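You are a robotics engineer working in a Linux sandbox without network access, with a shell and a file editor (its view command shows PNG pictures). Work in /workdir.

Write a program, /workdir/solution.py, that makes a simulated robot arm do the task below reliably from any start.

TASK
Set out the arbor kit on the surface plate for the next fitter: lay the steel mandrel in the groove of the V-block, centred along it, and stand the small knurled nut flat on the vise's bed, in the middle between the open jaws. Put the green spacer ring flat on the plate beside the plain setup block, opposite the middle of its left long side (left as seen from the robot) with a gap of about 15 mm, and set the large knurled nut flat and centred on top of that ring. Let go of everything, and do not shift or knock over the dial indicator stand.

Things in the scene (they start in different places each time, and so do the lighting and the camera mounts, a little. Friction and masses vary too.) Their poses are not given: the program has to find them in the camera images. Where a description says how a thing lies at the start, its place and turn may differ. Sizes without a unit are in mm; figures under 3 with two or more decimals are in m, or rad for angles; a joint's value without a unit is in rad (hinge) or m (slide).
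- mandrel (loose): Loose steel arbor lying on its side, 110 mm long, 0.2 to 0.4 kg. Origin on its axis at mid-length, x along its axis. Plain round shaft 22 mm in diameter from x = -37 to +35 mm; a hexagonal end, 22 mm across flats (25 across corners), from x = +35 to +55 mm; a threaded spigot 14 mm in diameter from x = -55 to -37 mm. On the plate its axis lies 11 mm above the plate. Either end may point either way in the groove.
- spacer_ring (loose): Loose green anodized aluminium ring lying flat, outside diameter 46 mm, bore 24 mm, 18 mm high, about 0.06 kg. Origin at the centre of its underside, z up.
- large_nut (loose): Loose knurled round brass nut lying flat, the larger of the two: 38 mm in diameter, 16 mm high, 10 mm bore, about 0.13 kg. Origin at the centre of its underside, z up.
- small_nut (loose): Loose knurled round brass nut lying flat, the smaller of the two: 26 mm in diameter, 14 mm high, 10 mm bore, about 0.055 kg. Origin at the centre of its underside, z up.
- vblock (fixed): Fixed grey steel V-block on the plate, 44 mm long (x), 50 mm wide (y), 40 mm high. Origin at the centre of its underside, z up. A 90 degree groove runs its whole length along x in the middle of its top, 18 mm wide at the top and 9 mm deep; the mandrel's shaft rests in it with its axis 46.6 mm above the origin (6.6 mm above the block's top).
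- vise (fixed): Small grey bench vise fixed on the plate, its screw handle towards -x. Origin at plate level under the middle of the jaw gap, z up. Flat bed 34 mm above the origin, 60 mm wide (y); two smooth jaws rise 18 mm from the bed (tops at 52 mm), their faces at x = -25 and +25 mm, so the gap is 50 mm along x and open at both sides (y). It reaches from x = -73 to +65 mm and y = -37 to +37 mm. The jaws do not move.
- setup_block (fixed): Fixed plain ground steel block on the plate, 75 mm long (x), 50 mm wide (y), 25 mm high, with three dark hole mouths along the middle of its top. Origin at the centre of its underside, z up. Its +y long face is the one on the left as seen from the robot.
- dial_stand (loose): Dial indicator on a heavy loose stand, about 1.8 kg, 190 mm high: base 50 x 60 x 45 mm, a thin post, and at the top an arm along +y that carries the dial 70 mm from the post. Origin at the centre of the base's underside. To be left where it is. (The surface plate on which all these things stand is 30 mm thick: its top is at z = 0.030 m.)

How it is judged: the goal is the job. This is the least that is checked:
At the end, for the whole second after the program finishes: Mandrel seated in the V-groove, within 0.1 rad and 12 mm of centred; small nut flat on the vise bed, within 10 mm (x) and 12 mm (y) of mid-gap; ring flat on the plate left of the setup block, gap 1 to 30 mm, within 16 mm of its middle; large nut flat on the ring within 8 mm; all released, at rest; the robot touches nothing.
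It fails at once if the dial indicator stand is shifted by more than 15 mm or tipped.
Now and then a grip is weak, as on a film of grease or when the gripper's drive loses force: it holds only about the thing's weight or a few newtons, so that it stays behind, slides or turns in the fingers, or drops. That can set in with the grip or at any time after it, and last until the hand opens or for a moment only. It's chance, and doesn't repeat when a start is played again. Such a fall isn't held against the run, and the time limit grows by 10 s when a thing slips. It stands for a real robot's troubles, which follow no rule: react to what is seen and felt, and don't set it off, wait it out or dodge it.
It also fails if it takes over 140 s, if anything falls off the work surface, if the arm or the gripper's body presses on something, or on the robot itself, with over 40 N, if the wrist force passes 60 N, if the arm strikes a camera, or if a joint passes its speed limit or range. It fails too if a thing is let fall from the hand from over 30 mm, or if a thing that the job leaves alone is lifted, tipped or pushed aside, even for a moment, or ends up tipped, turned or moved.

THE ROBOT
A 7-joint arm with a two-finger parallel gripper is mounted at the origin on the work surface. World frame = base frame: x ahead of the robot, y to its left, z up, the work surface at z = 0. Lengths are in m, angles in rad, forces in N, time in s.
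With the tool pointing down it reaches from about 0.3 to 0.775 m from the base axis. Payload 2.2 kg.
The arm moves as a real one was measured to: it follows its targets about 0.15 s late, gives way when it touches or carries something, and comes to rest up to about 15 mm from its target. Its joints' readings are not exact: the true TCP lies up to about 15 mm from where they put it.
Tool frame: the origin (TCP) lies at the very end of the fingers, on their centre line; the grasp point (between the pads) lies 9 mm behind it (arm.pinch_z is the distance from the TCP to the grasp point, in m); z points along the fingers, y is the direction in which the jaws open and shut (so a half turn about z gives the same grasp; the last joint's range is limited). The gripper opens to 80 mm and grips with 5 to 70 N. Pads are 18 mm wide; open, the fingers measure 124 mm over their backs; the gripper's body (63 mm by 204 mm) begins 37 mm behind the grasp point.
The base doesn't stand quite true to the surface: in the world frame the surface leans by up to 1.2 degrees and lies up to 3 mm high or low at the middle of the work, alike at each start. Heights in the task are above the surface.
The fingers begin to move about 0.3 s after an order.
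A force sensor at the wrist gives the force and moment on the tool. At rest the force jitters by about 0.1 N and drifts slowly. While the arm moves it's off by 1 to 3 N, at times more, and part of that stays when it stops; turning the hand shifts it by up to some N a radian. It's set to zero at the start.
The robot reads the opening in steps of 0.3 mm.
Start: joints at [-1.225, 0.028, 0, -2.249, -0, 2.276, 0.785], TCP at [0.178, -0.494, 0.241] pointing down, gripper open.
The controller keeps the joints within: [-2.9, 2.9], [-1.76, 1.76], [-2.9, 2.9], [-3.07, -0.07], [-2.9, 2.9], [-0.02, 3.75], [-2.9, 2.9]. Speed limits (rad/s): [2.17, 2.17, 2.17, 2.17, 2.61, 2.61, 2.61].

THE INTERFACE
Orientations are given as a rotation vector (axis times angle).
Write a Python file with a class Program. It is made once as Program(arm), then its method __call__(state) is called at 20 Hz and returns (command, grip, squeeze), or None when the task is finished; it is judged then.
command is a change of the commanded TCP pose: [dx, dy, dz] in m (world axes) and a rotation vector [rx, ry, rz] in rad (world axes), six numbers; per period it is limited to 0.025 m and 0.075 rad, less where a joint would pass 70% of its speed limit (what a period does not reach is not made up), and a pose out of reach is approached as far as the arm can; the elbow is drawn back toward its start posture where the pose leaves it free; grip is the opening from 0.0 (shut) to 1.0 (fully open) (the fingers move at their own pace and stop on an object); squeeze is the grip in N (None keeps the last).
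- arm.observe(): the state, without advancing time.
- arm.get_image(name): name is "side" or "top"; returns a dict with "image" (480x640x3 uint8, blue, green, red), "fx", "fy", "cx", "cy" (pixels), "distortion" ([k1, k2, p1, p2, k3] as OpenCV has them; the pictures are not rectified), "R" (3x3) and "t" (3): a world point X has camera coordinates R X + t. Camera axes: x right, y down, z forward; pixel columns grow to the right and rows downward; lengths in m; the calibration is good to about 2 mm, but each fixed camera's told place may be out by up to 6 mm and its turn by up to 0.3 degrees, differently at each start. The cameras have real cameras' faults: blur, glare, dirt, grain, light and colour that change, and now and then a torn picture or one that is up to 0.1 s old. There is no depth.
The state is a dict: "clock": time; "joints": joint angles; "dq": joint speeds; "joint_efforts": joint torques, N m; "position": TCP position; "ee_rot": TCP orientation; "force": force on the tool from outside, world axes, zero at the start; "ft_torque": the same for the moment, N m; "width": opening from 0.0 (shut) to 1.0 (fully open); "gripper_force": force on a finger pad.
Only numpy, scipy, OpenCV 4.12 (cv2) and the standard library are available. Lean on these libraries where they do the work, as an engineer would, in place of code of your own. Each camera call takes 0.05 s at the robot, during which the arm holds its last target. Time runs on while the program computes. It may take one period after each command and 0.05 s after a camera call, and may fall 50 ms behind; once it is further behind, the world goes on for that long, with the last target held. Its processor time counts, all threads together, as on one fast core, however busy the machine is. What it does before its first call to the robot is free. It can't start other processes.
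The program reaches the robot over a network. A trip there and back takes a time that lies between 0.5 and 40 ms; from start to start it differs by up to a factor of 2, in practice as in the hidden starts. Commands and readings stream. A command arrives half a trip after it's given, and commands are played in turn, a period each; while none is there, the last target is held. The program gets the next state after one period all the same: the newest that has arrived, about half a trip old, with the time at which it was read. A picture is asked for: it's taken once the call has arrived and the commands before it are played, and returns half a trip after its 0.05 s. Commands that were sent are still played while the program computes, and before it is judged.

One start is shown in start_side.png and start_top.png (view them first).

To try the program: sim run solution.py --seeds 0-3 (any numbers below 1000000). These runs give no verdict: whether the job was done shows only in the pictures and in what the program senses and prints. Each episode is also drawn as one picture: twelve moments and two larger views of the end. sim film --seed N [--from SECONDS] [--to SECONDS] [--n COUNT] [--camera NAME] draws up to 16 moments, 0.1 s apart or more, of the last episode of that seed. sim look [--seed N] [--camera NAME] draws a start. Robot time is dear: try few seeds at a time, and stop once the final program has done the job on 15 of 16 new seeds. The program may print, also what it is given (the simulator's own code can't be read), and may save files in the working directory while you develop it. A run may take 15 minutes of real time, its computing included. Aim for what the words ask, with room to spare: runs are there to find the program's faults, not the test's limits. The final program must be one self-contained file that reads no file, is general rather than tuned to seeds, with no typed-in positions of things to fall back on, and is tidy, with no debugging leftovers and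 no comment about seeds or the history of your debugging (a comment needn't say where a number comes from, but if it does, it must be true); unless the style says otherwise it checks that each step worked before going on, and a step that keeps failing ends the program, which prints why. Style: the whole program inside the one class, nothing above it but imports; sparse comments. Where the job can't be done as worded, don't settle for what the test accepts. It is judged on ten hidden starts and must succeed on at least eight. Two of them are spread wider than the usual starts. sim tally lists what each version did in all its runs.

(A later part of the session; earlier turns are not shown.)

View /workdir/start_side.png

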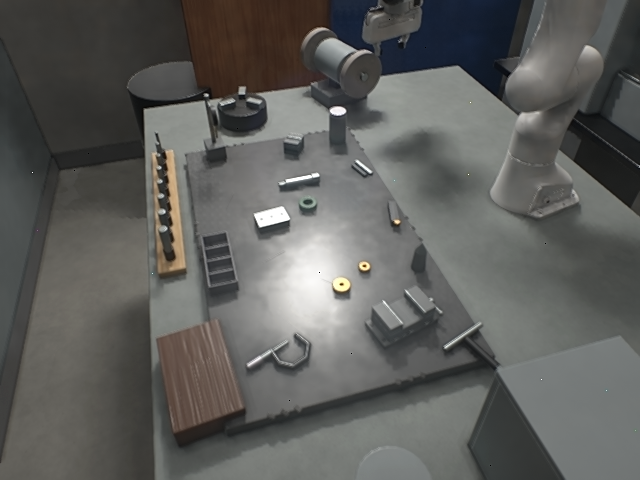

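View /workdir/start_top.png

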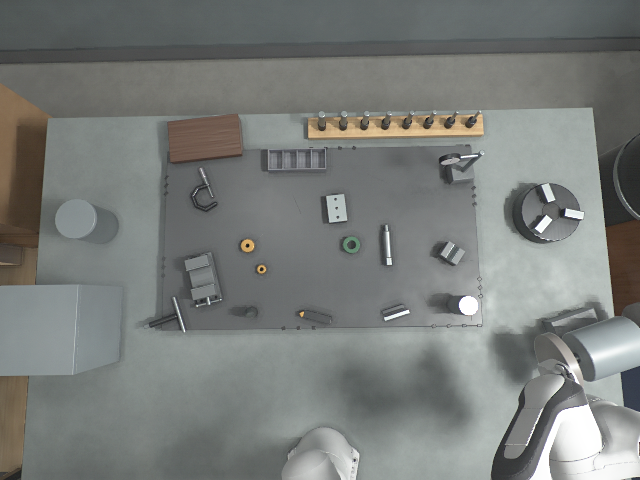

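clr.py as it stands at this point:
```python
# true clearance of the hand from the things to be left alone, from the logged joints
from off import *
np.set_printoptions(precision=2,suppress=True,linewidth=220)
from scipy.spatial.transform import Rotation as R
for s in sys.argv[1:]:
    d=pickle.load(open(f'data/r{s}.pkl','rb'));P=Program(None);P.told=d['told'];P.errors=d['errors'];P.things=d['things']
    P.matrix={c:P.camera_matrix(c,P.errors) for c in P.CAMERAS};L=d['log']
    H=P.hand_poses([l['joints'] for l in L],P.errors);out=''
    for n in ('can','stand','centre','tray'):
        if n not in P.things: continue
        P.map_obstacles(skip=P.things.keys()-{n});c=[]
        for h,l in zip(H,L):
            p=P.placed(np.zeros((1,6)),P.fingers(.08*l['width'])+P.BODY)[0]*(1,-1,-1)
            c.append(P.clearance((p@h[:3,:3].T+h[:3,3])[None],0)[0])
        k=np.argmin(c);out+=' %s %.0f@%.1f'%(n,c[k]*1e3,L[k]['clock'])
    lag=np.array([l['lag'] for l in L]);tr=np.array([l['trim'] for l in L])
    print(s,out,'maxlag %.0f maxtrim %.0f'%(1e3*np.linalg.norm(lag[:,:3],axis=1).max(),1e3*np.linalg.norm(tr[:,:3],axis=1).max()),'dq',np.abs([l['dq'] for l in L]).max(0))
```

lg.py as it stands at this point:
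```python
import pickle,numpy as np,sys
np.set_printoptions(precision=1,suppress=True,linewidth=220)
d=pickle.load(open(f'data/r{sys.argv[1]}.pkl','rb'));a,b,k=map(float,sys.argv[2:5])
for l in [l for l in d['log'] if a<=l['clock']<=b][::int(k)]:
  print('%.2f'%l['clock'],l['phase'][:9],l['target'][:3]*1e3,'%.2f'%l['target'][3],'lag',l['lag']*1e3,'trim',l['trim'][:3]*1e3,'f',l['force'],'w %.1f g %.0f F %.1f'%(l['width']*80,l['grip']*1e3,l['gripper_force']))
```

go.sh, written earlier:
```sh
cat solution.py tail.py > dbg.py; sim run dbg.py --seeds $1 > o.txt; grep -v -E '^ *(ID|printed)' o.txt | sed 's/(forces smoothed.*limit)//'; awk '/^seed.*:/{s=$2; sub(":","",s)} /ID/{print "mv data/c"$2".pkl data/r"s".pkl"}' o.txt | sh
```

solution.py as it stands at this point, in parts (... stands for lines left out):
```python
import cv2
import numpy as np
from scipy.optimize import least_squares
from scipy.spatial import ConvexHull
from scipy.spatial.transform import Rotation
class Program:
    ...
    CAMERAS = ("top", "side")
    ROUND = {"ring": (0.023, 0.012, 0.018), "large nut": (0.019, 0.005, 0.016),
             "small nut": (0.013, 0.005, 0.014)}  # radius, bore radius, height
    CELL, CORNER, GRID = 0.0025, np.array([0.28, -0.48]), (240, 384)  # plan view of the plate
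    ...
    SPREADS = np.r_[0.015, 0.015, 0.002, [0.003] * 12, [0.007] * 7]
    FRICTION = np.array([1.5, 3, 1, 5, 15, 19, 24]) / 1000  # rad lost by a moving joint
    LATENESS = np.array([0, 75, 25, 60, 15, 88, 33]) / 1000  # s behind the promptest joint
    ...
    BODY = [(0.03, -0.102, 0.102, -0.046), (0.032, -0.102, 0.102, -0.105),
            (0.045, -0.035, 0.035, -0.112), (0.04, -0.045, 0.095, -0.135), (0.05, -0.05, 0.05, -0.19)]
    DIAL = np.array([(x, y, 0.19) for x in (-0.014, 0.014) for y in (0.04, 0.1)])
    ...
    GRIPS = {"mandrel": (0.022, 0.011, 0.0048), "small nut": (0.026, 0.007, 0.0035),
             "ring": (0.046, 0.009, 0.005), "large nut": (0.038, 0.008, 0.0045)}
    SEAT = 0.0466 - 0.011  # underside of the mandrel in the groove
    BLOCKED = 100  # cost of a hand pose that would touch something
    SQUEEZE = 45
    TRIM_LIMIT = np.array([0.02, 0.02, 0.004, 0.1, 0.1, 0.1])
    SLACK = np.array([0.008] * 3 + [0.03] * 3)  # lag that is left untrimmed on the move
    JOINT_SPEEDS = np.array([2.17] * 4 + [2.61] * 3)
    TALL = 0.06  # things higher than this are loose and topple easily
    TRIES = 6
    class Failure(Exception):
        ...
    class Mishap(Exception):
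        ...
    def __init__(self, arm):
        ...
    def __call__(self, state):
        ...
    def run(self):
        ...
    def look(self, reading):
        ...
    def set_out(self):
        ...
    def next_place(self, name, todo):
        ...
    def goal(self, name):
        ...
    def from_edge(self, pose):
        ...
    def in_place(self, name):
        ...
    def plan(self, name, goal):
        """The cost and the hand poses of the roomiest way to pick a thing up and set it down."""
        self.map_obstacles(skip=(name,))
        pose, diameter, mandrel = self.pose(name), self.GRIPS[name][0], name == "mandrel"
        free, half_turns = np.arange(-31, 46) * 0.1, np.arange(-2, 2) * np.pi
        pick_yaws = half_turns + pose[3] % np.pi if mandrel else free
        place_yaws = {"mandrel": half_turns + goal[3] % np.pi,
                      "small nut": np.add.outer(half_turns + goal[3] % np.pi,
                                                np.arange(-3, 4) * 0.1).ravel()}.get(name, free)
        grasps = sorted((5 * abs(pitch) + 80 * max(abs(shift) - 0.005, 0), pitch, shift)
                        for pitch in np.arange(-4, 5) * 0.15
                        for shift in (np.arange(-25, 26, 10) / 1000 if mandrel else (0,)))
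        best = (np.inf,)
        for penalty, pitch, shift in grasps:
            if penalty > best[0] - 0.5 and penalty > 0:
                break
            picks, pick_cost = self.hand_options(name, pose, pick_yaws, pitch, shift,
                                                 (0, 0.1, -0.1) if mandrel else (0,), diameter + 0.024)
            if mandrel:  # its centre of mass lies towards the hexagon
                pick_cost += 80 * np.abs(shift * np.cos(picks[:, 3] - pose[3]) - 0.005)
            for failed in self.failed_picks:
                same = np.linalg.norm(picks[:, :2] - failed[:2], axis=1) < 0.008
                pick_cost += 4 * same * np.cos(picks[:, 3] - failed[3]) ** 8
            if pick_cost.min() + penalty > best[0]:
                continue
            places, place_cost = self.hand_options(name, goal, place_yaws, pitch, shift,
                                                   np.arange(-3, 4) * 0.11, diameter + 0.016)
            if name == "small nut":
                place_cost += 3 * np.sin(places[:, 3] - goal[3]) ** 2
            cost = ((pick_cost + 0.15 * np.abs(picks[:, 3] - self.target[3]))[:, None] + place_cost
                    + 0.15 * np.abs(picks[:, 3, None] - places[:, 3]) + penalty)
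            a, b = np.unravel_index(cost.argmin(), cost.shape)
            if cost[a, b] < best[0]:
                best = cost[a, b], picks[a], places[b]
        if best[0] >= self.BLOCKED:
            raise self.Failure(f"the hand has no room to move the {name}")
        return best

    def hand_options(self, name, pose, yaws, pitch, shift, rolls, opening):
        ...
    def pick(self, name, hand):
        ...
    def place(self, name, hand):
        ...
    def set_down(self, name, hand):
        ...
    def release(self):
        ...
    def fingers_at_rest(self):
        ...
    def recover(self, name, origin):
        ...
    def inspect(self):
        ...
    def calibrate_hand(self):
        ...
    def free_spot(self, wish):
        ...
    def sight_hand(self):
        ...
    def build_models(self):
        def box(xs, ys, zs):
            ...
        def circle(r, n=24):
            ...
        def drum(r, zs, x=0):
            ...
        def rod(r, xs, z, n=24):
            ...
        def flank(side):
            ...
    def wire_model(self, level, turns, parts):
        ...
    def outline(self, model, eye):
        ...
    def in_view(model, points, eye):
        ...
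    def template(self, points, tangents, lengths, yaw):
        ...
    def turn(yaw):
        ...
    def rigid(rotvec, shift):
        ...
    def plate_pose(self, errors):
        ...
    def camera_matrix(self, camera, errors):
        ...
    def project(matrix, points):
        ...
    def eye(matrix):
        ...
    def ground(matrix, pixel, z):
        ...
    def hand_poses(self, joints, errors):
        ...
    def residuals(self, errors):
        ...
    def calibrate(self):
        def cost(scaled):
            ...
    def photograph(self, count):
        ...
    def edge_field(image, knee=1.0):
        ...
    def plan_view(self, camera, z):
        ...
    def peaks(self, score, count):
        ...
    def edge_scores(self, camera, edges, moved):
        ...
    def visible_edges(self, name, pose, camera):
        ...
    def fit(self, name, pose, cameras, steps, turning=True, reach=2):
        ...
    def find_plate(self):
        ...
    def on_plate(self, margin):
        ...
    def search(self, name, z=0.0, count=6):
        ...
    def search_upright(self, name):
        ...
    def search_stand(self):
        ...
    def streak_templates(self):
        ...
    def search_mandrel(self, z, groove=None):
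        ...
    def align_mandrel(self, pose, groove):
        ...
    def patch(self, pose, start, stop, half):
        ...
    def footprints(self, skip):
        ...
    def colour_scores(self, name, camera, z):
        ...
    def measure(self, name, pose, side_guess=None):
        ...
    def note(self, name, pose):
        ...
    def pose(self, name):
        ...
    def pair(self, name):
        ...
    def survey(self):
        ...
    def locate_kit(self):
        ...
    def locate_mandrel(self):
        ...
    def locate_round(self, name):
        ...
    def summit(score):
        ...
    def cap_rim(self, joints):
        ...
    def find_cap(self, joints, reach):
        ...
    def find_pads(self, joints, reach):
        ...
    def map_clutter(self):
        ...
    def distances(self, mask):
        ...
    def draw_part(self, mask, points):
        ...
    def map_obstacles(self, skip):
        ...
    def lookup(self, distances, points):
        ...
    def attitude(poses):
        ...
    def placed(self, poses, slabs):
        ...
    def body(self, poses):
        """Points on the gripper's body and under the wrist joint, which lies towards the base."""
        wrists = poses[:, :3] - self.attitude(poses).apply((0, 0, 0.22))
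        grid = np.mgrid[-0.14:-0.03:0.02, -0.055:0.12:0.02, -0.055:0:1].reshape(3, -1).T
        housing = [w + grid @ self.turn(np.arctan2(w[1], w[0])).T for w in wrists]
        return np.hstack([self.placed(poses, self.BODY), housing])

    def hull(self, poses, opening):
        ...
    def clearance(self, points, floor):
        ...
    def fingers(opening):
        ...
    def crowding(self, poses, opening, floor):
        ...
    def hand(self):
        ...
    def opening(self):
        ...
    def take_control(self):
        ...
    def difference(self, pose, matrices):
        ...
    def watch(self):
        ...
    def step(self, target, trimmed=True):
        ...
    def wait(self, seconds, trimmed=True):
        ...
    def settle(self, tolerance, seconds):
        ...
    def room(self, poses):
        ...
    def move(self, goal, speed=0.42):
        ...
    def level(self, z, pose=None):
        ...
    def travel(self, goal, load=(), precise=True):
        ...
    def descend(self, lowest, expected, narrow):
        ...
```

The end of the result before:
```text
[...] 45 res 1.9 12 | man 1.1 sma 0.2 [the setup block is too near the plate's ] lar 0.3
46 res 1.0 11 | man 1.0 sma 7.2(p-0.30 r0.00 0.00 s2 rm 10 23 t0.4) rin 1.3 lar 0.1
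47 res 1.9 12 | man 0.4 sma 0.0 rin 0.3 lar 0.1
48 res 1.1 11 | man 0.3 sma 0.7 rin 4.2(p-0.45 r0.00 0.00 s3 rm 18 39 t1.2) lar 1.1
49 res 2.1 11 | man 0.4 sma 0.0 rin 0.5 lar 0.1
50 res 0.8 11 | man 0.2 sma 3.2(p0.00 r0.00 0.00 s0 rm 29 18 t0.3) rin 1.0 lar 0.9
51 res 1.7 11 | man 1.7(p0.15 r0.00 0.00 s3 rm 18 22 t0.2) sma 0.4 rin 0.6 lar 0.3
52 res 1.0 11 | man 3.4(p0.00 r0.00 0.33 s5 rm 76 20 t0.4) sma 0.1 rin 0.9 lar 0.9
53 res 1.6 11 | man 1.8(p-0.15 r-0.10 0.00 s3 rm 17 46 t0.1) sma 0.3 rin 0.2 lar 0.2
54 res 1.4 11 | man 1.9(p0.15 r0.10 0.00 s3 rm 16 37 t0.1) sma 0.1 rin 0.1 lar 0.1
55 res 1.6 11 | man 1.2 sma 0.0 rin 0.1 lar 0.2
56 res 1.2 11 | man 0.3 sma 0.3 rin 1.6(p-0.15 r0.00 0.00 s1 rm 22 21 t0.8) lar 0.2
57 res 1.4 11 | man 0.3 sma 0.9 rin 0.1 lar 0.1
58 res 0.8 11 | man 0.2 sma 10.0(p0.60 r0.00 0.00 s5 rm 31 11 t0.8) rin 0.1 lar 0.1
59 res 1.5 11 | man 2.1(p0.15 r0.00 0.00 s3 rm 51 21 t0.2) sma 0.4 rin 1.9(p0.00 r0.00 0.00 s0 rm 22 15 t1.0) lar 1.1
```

```bash
cd /workdir && export OMP_NUM_THREADS=1 OPENBLAS_NUM_THREADS=1 && cat > e2.py <<'E'
exec(open('ed.py').read())
between('''        grid = np.mgrid[-0.14''','''    def hull''','''        x, y = np.mgrid[-0.14:-0.03:0.03, -0.055:0.12:0.028].reshape(2, -1)
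        plan = (x + 1j * y) * np.exp(1j * np.arctan2(wrists[:, 1:2], wrists[:, :1]))
        housing = wrists[:, None] + np.dstack([plan.real, plan.imag, np.full(plan.shape, -0.055)])
        return np.hstack([self.placed(poses, self.BODY), housing])

''')
rep('np.arange(-31, 46) * 0.1,','np.arange(-20, 31) * 0.15,')
save()
E
python3 e2.py; python3 off.py | grep -E 't(1\.|2\.)'; sh go.sh 19,8,58,40; python3 clr.py 19 8 58 40; sim tally | tail -2
```

```text
 6 res 1.1 11 | man 0.3 sma 0.3 rin 4.2(p-0.30 r0.00 -0.11 s2 rm 47 18 t1.8) lar 2.1(p0.00 r0.00 -0.22 s0 rm 27 35 t0.9)
17 res 1.6 11 | man 0.1 sma 0.3 rin 5.1(p-0.30 r0.00 -0.11 s2 rm 29 17 t1.8) lar 3.1(p-0.30 r0.00 0.00 s2 rm 17 23 t1.2)
38 res 0.5 11 | man 1.8(p0.00 r0.00 -0.11 s4 rm 44 20 t0.1) sma 0.1 rin 6.5(p-0.30 r0.00 -0.33 s2 rm 28 24 t1.5) lar 0.6
seed 19: ran (77.97 s, 3.81 s of it while the program computed)
  peaks : {'wrist_N': 10.12, 'joint_speed': 0.56}
    18.0 cal n 9 res 1.6 [-20.31  -0.08   0.67   1.    11.44   6.37  -3.42  12.17   3.41]
    24.7 picked small nut [ 0.67 -0.2   0.    1.5   0.    0.  ] lag [ 0.97 -0.32 -0.6 ] w 23.2 F 45
    29.5   release [0.05 0.   0.  ] err [0.74 0.09 0.32] f [-0.82  0.44  5.31] F 45
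    33.2   seen  small nut [0.9 0.2 0. ] jaw [ 0.05 -1.  ] -0.1
    38.9 picked ring [0.57 0.1  0.   1.35 0.   0.  ] lag [ 0.45  0.13 -0.35] w 45.2 F 45
    42.4   release [1.5 0.  0. ] err [ 0.66 -0.24  0.5 ] f [-0.95 -0.48  3.39] F 45
    46.3   seen  small nut [0.9 0.2 0. ] ring [-0.4  0.   0. ] jaw [ 1.   -0.07] -1.0
    52.0 picked large nut [0.6  0.22 0.   0.75 0.   0.  ] lag [ 0.33 -0.01 -0.14] w 35.9 F 45
    55.2   release [1.65 0.   0.  ] err [ 0.67 -0.01  0.21] f [-0.38 -0.71  2.44] F 45
    58.9   seen  small nut [0.9 0.2 0. ] ring [-0.4  0.   0. ] large nut [-0.1  0.1  0. ] jaw [1.   0.08] -0.7
    64.5 picked mandrel [ 0.44 -0.09  0.01  0.7  -0.3   0.  ] lag [-0.56  0.14  1.28] w 21.0 F 45
    71.3   release [-1.06 -0.3   0.33] err [ 0.82 -0.88 -2.25] f [-4.68  2.09  3.49] F 48
    75.5   seen  mandrel [-2.  0.  0.] 0.00 small nut [0.9 0.2 0. ] ring [-0.4  0.   0. ] large nut [-0.   0.1  0. ]
    The kit is set out.
seed 8: ran (89.28 s, 4.71 s of it while the program computed)
  peaks : {'wrist_N': 12.83, 'joint_speed': 0.55}
    18.5 cal n 7 res 3.1 [-20.23   0.89   1.35  -0.77   9.71   2.82  -3.23   8.08   0.9 ]
    24.4 picked small nut [ 0.46 -0.11  0.    0.3   0.    0.  ] lag [ 0.25  0.09 -0.7 ] w 23.2 F 45
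    28.2   release [-0.12  0.    0.  ] err [ 1.2  -0.02  0.77] f [-0.81  0.14  7.31] F 45
    31.9   seen  small nut [0.9 1.6 0. ] jaw [-0.12 -0.99] -1.5
    37.5 picked ring [0.57 0.26 0.   0.   0.   0.  ] lag [ 0.33  0.26 -0.29] w 45.2 F 45
    43.0   release [1.2 0.  0. ] err [0.06 0.24 0.53] f [0.15 1.05 3.02] F 45
    46.6   seen  small nut [0.9 1.7 0. ] ring [-0.7 -2.3  0. ] jaw [ 0.93 -0.36] 0.2
    52.3 picked large nut [0.41 0.08 0.   1.2  0.   0.  ] lag [-0.53 -0.44 -0.27] w 34.7 F 3
    52.3 s, large nut: the grip is weak
    53.2   release [1.2 0.  0. ] err [-110.35  373.87  -21.51] f [0.75 0.83 4.88] F 3
    57.5 picked large nut [0.41 0.08 0.   1.2  0.   0.  ] lag [1.52 0.43 1.08] w 34.3 F 45
    61.8   release [1.2 0.  0. ] err [ 0.99 -0.3  -0.44] f [0.19 1.11 3.78] F 45
    65.3   seen  small nut [0.8 1.7 0. ] ring [-0.7 -2.3  0. ] large nut [3.  1.8 0. ] jaw [ 0.93 -0.36] 1.1
    75.0 picked mandrel [ 0.64 -0.25  0.01  1.21  0.6   0.  ] lag [ 0.54  0.01 -0.41] w 21.0 F 45
    83.2   release [0.68 0.6  0.  ] err [-0.64 -1.61  1.53] f [ 2.36 -0.68 -0.95] F 45
    86.8   seen  mandrel [-2.7  0.   0. ] 0.00 small nut [0.9 1.6 0. ] ring [-0.7 -2.3  0. ] large nut [3.  1.8 0. ]
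    The kit is set out.
seed 58: ran (83.78 s, 4.33 s of it while the program computed)
  peaks : {'wrist_N': 14.69, 'joint_speed': 0.55}
    20.9 cal n 9 res 1.0 [-20.33  -0.8    1.33  -1.18  11.38   7.68  -2.04  10.13   4.77]
    25.7 picked ring [ 0.61 -0.12  0.    1.2   0.    0.  ] lag [ 1.01 -0.66  0.77] w 44.5 F 45
    29.4   release [1.2 0.  0. ] err [ 0.16  0.84 -0.91] f [-1.62  0.9   7.5 ] F 45
    33.2   seen  ring [ 0.8 -1.   0. ] jaw [ 0.93 -0.36] -0.9
    39.1 picked large nut [0.56 0.23 0.   0.75 0.   0.  ] lag [ 0.34  0.22 -0.34] w 34.3 F 42
    42.1   release [1.05 0.   0.  ] err [ 1.   -0.23 -0.64] f [-0.88  0.51  4.57] F 42
    45.8   seen  ring [ 0.8 -1.   0. ] large nut [1.2 1.2 0. ] jaw [ 0.87 -0.5 ] -0.5
    51.6 picked mandrel [ 0.49 -0.    0.01  0.57  0.    0.  ] lag [-0.19  0.2  -0.13] w 21.0 F 45
    55.8   release [-0.72  0.    0.  ] err [0.55 0.27 1.38] f [-4.22 -3.19  3.05] F 45
    58.9   seen  mandrel [1.8 0.  0. ] 0.00 ring [ 0.8 -1.   0. ] large nut [1.3 1.2 0. ]
    64.4 picked small nut [ 0.42  0.14  0.01 -0.6   0.6   0.  ] lag [-0.4  -0.06  0.09] w 22.9 F 45
    74.2   release [2.64 0.6  0.  ] err [ 1.92 -0.06 -0.7 ] f [-1.67  0.63  6.5 ] F 45
    81.2   seen  mandrel [1.9 0.  0. ] 0.00 small nut [2.6 1.7 0. ] ring [ 0.8 -1.   0. ] large nut [1.1 1.3 0. ] jaw [0.47 0.88] 1.3
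    The kit is set out.
seed 40: ran (69.91 s, 4.03 s of it while the program computed)
  peaks : {'wrist_N': 14.88, 'joint_speed': 0.56}
    19.5 cal n 9 res 2.2 [-20.26   0.26   1.13  -2.64  10.05   8.03  -5.67  11.98   8.06]
    24.3 picked mandrel [0.57 0.12 0.01 1.96 0.   0.  ] lag [0.55 0.26 0.63] w 21.0 F 45
    30.0   release [2.07 0.   0.  ] err [-0.47  0.11 -0.37] f [-2.59 -0.09  3.45] F 44
    33.7   seen  mandrel [3.1 0.  0. ] 0.00
    39.3 picked small nut [0.48 0.01 0.   0.15 0.   0.  ] lag [-0.04 -0.09 -0.33] w 22.9 F 45
    39.5 s, small nut: the grip is weak
    41.1   release [-0.04  0.    0.  ] err [  34.53 -259.    -37.75] f [-0.49 -0.11  8.15] F 7
    45.3 picked small nut [0.48 0.01 0.   0.   0.   0.  ] lag [ 0.36 -0.11  0.34] w 22.9 F 45
    49.0   release [-0.04  0.    0.  ] err [ 1.06  0.18 -0.47] f [-0.77 -0.57  3.47] F 45
    51.8   seen  mandrel [3.1 0.  0. ] 0.00 small nut [4.  1.2 0. ] jaw [-0.04 -1.  ] -0.6
    58.0 picked ring [ 0.47 -0.12  0.    0.45  0.    0.  ] lag [-0.32  0.11  0.42] w 44.5 F 45
    62.5   release [0.9 0.  0. ] err [ 0.93  0.21 -0.49] f [-1.57  0.13  5.86] F 45
    66.8   seen  mandrel [3.1 0.  0. ] 0.00 small nut [4.  1.2 0. ] ring [ 0.9 -0.7  0. ] jaw [ 0.78 -0.62] -1.7
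    Stopped: the hand has no room to move the large nut.
seed 8 drawn, picture: /workdir/pics/film_79_8.png
seed 19 drawn, picture: /workdir/pics/film_79_19.png
seed 40 drawn, picture: /workdir/pics/film_79_40.png
seed 58 drawn, picture: /workdir/pics/film_79_58.png
4 run
19  can 6@71.3 stand 3@72.0 centre 45@14.3 tray 69@52.5 maxlag 20 maxtrim 12 dq [0.65 1.06 1.21 1.12 1.34 0.72 1.42]
8  can 32@60.2 stand 4@74.0 centre 21@53.0 tray 74@13.3 maxlag 23 maxtrim 8 dq [0.68 1.19 0.62 1.15 0.71 0.91 1.29]
58  can 39@8.3 stand 4@75.3 centre 21@63.3 tray 39@29.8 maxlag 18 maxtrim 8 dq [0.73 1.11 0.88 1.13 0.66 1.   1.45]
40  can 71@4.8 stand 59@65.4 centre 31@48.9 tray 4@61.9 maxlag 15 maxtrim 11 dq [0.66 1.02 0.7  1.22 0.36 0.66 1.4 ]
version 8, dbg.py: 4 runs, on seeds 8,19,40,58; peak wrist force 15 N, highest fall 1 mm, largest shift of a thing to be left alone 0 mm
The program as it stands hasn't run.
```

View /workdir/pics/film_79_40.png

```bash
cd /workdir && python3 lg.py 19 70.6 73 3; python3 lg.py 58 71 76.5 5; python3 lg.py 8 71 76 5
```

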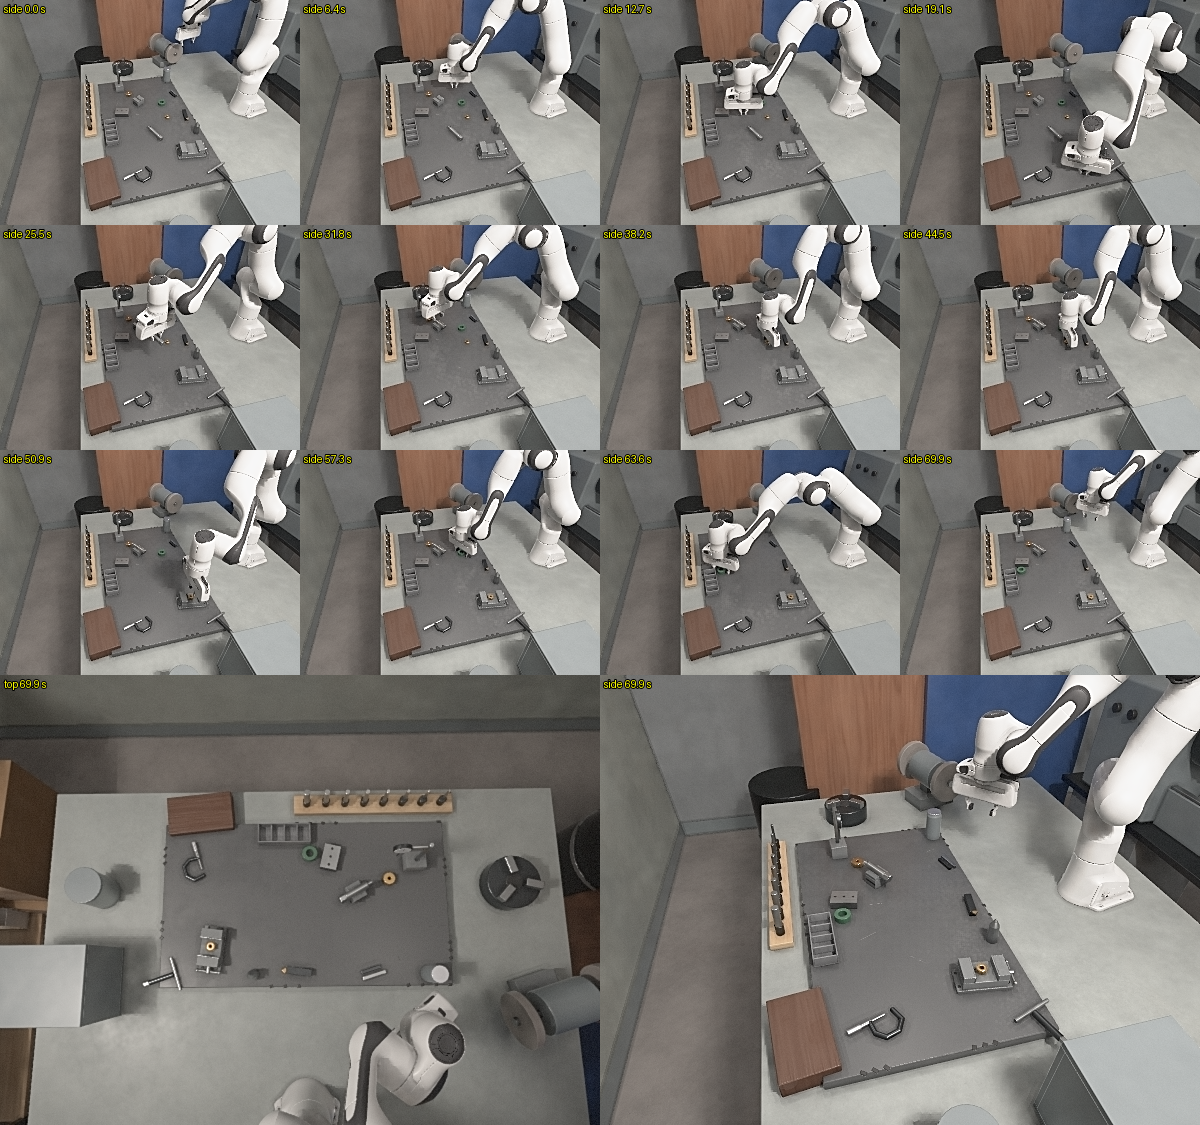

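```text
70.60 place man [ 551.8 -319.    54. ] -1.06 lag [ 0.6  0.  -0.6 -0.4  0.2 -0.5] trim [ 5.4 -0.6  5.8] f [-0.1 -0.1 -3.9] w 21.0 g 0 F 44.9
70.75 place man [ 551.8 -319.    51. ] -1.06 lag [-0.9  1.1 -1.3  4.5 -0.  -9.3] trim [ 5.2 -0.3  5.5] f [-0.3 -0.4 -3.4] w 21.0 g 0 F 44.9
70.90 place man [ 551.8 -319.    48. ] -1.06 lag [ -1.4   0.9  -2.7   6.8  -0.5 -16.6] trim [4.7 0.2 4.6] f [ 0.3  0.2 -3.3] w 21.0 g 0 F 44.9
71.05 place man [ 551.8 -319.    45. ] -1.06 lag [ -1.    0.6  -2.5   8.5  -1.8 -21.8] trim [4.2 0.5 3.7] f [ 0.1 -0.3 -2.9] w 21.0 g 0 F 44.9
71.20 place man [ 551.8 -319.    42. ] -1.06 lag [ -0.3   0.6  -1.3   9.8  -2.6 -22.5] trim [4.  0.7 3.1] f [ 0.8 -0.2 -0.1] w 21.0 g 0 F 48.2
71.35 place man [ 551.8 -319.    44. ] -1.06 lag [ -0.8   0.9  -3.3   8.8   1.  -15.8] trim [4.  0.7 3.1] f [-4.7  2.1  3.5] w 21.0 g 39 F 48.2
71.50 place man [ 551.8 -319.    44. ] -1.06 lag [-0.9  1.  -3.4  2.9  2.6 -3.2] trim [4.  0.7 3.1] f [-3.5  0.9  2.4] w 21.0 g 39 F 47.4
71.65 place man [ 551.8 -319.    44. ] -1.06 lag [-0.9  1.1 -3.5  1.1  2.7  0.7] trim [4.  0.7 3.1] f [-3.1  0.3  1.6] w 21.0 g 39 F 47.1
71.80 place man [ 551.8 -319.    44. ] -1.06 lag [-3.8 -1.  -4.9 -0.2  6.4 -2.3] trim [4.  0.7 3.1] f [2.6 0.8 3.3] w 30.2 g 39 F 1.5
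71.95 place man [ 551.8 -319.    44. ] -1.06 lag [-5.7 -2.6 -5.9 -1.   8.5 -3.8] trim [4.  0.7 3.1] f [1.1 1.8 3.4] w 38.5 g 39 F 1.5
72.10 place man [ 551.8 -319.    44.4] -1.06 lag [-5.6 -2.  -5.9 -1.4  8.4 -1.7] trim [3.2 0.4 2.6] f [0.2 2.2 2.8] w 38.8 g 39 F 1.3
72.25 place man [ 551.8 -319.    50.4] -1.06 lag [-5.4 -2.  -5.8 -2.8  8.2  0.1] trim [ 0.9 -0.4  1.1] f [1.2 1.2 3.4] w 39.1 g 39 F 1.4
72.40 place man [ 551.8 -319.    60.5] -1.06 lag [-4.8 -1.1 -2.  -8.1  9.3 12.9] trim [-1.2 -1.1  0.7] f [0.4 1.7 1.7] w 39.1 g 39 F 0.9
72.55 place man [ 551.8 -319.    69.2] -1.06 lag [-3.5  2.   4.3 -6.9 11.9 21.3] trim [-2.9 -0.7  0.7] f [-0.2  0.5 -0.9] w 39.1 g 39 F 0.0
72.70 place man [ 551.8 -319.    72. ] -1.06 lag [-2.7  3.9  4.7 -4.  13.1 19.1] trim [-4.2  0.8  0.7] f [-0.  -0.3 -0.2] w 39.1 g 39 F 0.0
72.85 inspect [ 551.8 -319.    74.8] -1.06 lag [-1.4  1.8  2.7  1.1  9.9  5.7] trim [-4.9  1.9  1.9] f [ 0.2  0.4 -0. ] w 39.1 g 39 F 0.0
73.00 inspect [ 551.8 -319.    82.8] -1.06 lag [ 0.3 -0.3  3.2  2.7  5.2 -2.1] trim [-5.1  2.1  2.4] f [-0.4  0.4 -0.4] w 39.1 g 39 F 0.0
71.03 place sma [ 629.5 -246.   233.6] 2.64 lag [  0.8  -0.7   1.3  -5.7 -14.    6. ] trim [ 8.1 -0.2  2. ] f [-0.2  0.9 -0.4] w 22.9 g 0 F 45.0
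71.28 place sma [ 629.5 -246.   223.1] 2.64 lag [-3.3 -1.5 -0.3 -4.5  3.9  1. ] trim [ 6.9 -1.2  2.3] f [-0.8  0.2 -0.3] w 22.9 g 0 F 45.0
71.53 place sma [ 629.5 -246.   199.4] 2.64 lag [-4.4  0.1  3.5 -5.8  5.5 -3.5] trim [ 3.9 -1.7  2.3] f [-0.1  0.1  0.3] w 22.9 g 0 F 45.0
71.78 place sma [ 629.5 -246.   167.1] 2.64 lag [-1.4  1.9  6.4 -6.4  2.7 -7.3] trim [ 2.  -0.7  2.3] f [-0.4  0.3 -0.3] w 22.9 g 0 F 45.0
72.03 place sma [ 629.5 -246.   132.1] 2.64 lag [-0.7  1.   4.6 -2.6  5.9 -5.5] trim [1.5 0.3 2.3] f [-0.9  0.6 -0.5] w 22.9 g 0 F 45.0
72.28 place sma [ 629.5 -246.   101.1] 2.64 lag [ 1.5 -1.6  5.5 -2.2  3.3 -3.5] trim [ 1.8 -0.2  2.3] f [-0.6  0.9 -0.7] w 22.9 g 0 F 45.0
72.53 place sma [ 629.5 -246.    79.9] 2.64 lag [  3.3  -0.4   3.  -10.7   6.7  13.8] trim [ 4.  -0.6  2.3] f [-0.9  0.5 -1.1] w 22.9 g 0 F 45.0
72.78 place sma [ 629.5 -246.    72.5] 2.64 lag [ -1.   -1.4   0.4 -15.   10.3  23.7] trim [ 4.6 -1.3  2.3] f [-0.1  1.  -0.9] w 22.9 g 0 F 45.0
73.03 place sma [ 629.5 -246.    60.5] 2.64 lag [-2.3  0.  -1.4 -4.6  4.9 10.9] trim [ 3.  -1.9  2.2] f [-0.5  0.3 -0.1] w 22.9 g 0 F 45.0
73.28 place sma [ 629.5 -246.    50.5] 2.64 lag [ 0.7  1.2 -1.8 -4.7  1.8 12.1] trim [ 2.5 -1.2  2.2] f [-1.2  0.8 -0.5] w 22.9 g 0 F 45.0
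73.53 place sma [ 629.5 -246.    45.3] 2.64 lag [ 0.1  0.7 -1.1  4.9 -0.1 -2.6] trim [ 3.  -0.6  1.9] f [-0.8  0.5 -0.9] w 22.9 g 0 F 45.0
73.78 place sma [ 629.5 -246.    40.3] 2.64 lag [-0.1  0.4 -2.7  9.6 -4.  -8. ] trim [ 2.8 -0.1  0.5] f [-0.8  0.5 -0.4] w 22.9 g 0 F 45.0
74.03 place sma [ 629.5 -246.    35.3] 2.64 lag [-0.6 -0.2 -2.8  8.6  0.4 -6.6] trim [ 2.8 -0.2 -0.8] f [-1.   0.9  2.7] w 22.9 g 0 F 45.0
74.28 place sma [ 629.5 -246.    36.3] 2.64 lag [-2.   0.1 -5.6 10.4  7.1 -6.2] trim [ 2.7 -0.2 -1.2] f [-1.8  0.9  6.2] w 22.9 g 41 F 45.0
74.53 place sma [ 629.5 -246.    36.3] 2.64 lag [ -2.3   0.1  -5.7  15.    5.1 -12.6] trim [ 2.7 -0.2 -1.2] f [-1.6  1.   5.6] w 22.9 g 41 F 45.0
74.78 place sma [ 629.5 -246.    36.3] 2.64 lag [ 0.   2.6 -1.6 16.4 -1.1 -9.5] trim [ 2.7 -0.2 -1.2] f [-5.8  1.7  6.5] w 39.1 g 41 F 3.0
75.03 place sma [ 629.5 -246.    38. ] 2.64 lag [  0.1   3.   -1.5  18.6  -2.2 -12. ] trim [ 2.7  0.6 -1.6] f [-8.   1.   7.6] w 40.7 g 41 F 3.9
75.28 place sma [ 629.5 -246.    52.8] 2.64 lag [ -0.2   2.7   1.5  23.8  -4.1 -20.8] trim [ 2.8  2.7 -2.1] f [-2.7 -0.9  2.8] w 40.7 g 41 F 1.4
75.53 place sma [ 629.5 -246.    64.1] 2.64 lag [ -5.   -2.6   8.4  18.6   0.2 -27.6] trim [ 0.8  2.1 -2.1] f [-0.5  1.1 -0.5] w 41.0 g 41 F 0.0
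75.78 inspect [ 629.5 -246.    66.3] 2.64 lag [-4.2  0.3  5.2  5.1  4.7 -0.8] trim [-2.9  1.5 -0.2] f [-0.4  0.4  0.1] w 41.0 g 41 F 0.0
76.03 inspect [ 629.5 -246.    74.4] 2.64 lag [ 0.   0.7  7.7 -1.5  2.5  8. ] trim [-4.   2.   2.2] f [-1.   0.4 -0.7] w 41.0 g 41 F 0.0
76.28 inspect [ 629.5 -246.    88.1] 2.64 lag [-0.1  0.6  3.8  0.5  0.2  0.2] trim [-3.9  2.5  2.2] f [ 0.1  0.5 -0.9] w 41.0 g 41 F 0.0
71.02 pick mand [ 637.6 -247.3  126.8] 1.21 lag [  0.4  -0.1   4.1  -9.1 -12.3 -20.6] trim [-1.5  1.5  3.6] f [ 1.1 -0.  -0.1] w 46.1 g 46 F 0.0
71.27 pick mand [ 637.6 -247.3  106.5] 1.21 lag [ -0.5  -0.3   3.4  -5.3  -4.1 -11.5] trim [-1.6  1.3  3.6] f [1.5 1.1 0. ] w 46.1 g 46 F 0.0
71.52 pick mand [ 637.6 -247.3   87.6] 1.21 lag [-1.1 -0.2  1.7 -2.9  3.3 -4.4] trim [-2.3  1.1  3.6] f [ 1.6  0.6 -0.3] w 46.1 g 46 F 0.0
71.77 pick mand [ 637.6 -247.3   70.9] 1.21 lag [-0.6 -0.4  0.6 -2.7  5.3 -0.2] trim [-2.9  0.9  3.6] f [ 0.9 -0.2 -0.4] w 46.1 g 46 F 0.0
72.02 pick mand [ 637.6 -247.3   57.2] 1.21 lag [ 0.6 -0.7 -0.  -3.7  4.3  1.7] trim [-2.8  0.5  3.6] f [ 0.8  0.8 -0.1] w 46.1 g 46 F 0.0
72.27 pick mand [ 637.6 -247.3   47.3] 1.21 lag [ 1.8 -1.  -0.9 -5.3  3.2  2.5] trim [-1.8 -0.1  3.6] f [ 1.   0.7 -0.6] w 46.1 g 46 F 0.0
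72.52 pick mand [ 637.6 -247.3   41.5] 1.21 lag [ 2.1 -1.  -2.  -6.   2.   2.8] trim [-0.4 -0.8  3. ] f [ 0.6  0.3 -0.3] w 46.1 g 46 F 0.0
72.77 pick mand [ 637.6 -247.3   40. ] 1.21 lag [ 1.9 -0.5 -1.8 -3.4 -1.8  5.1] trim [ 0.9 -1.3  1.7] f [ 0.9  0.6 -0.5] w 46.1 g 46 F 0.0
73.02 pick mand [ 637.6 -247.3   28. ] 1.21 lag [ 0.5  0.2 -1.2 -1.4  1.4  4.7] trim [ 2.2 -1.2  1.2] f [ 0.9 -0.1  0.5] w 46.1 g 46 F 0.0
73.27 pick mand [ 637.6 -247.3   18.7] 1.21 lag [-1.1 -0.7  1.7 -3.3  2.5 -2.1] trim [ 1.5 -1.7  1.2] f [ 1.1  0.5 -1.3] w 46.1 g 46 F 0.0
73.52 pick mand [ 637.6 -247.3   13.6] 1.21 lag [-1.3  0.3  0.8 -1.1 -0.1 -0.6] trim [ 0.6 -1.7  2. ] f [ 0.9  0.4 -0.4] w 46.1 g 46 F 0.0
73.77 pick mand [ 637.6 -247.3   11.3] 1.21 lag [-0.6  0.  -1.6 -0.6 -1.8  1. ] trim [ 0.  -1.5  1.4] f [1.1 0.6 0. ] w 46.1 g 46 F 0.0
74.02 pick mand [ 637.6 -247.3   11.3] 1.21 lag [ 1.2  1.7 -0.6  3.5 -6.8  2.8] trim [ 0.5 -0.8  0.9] f [ 0.8  0.3 -0.4] w 46.1 g 46 F 0.0
74.27 pick mand [ 637.6 -247.3   11.3] 1.21 lag [ 0.7  0.4 -1.   3.5 -5.5  3.9] trim [ 1.2 -0.   0.4] f [ 0.6  0.3 -0.2] w 46.1 g 0 F 0.0
74.52 pick mand [ 637.6 -247.3   11.3] 1.21 lag [ 0.7 -0.3 -0.8  3.6 -5.4  5.6] trim [ 1.6 -0.1 -0.2] f [ 0.8  0.3 -0.2] w 46.1 g 0 F 0.0
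74.77 pick mand [ 637.6 -247.3   11.3] 1.21 lag [ 0.9 -0.  -0.5  3.8 -4.8  7.6] trim [ 2.  -0.2 -0.5] f [ 0.7  0.1 -0.1] w 31.2 g 0 F 0.0
75.02 place man [ 637.6 -247.3   11.9] 1.21 lag [ 0.5  0.  -0.4  4.  -2.6  8.2] trim [ 2.1 -0.2 -0.5] f [ 0.7  0.3 -0.1] w 21.0 g 0 F 44.9
75.27 place man [ 637.6 -247.3   17.4] 1.21 lag [ 0.6  1.   1.3  4.1 -6.8  1.9] trim [ 2.4  0.  -0.5] f [ 0.8  0.4 -1.8] w 21.3 g 0 F 20.3
75.52 place man [ 637.6 -247.3   20.9] 1.21 lag [ 0.4  1.5  4.3  5.7 -7.1  1.4] trim [2.9 1.2 1.7] f [ 0.6  0.4 -1.3] w 21.0 g 0 F 20.3
75.77 place man [ 637.6 -247.3   29.2] 1.21 lag [-1.5  0.9  4.6  3.4 -4.2 -3.5] trim [2.5 2.  4.1] f [ 0.8  0.3 -3.5] w 20.7 g 0 F 45.0
```

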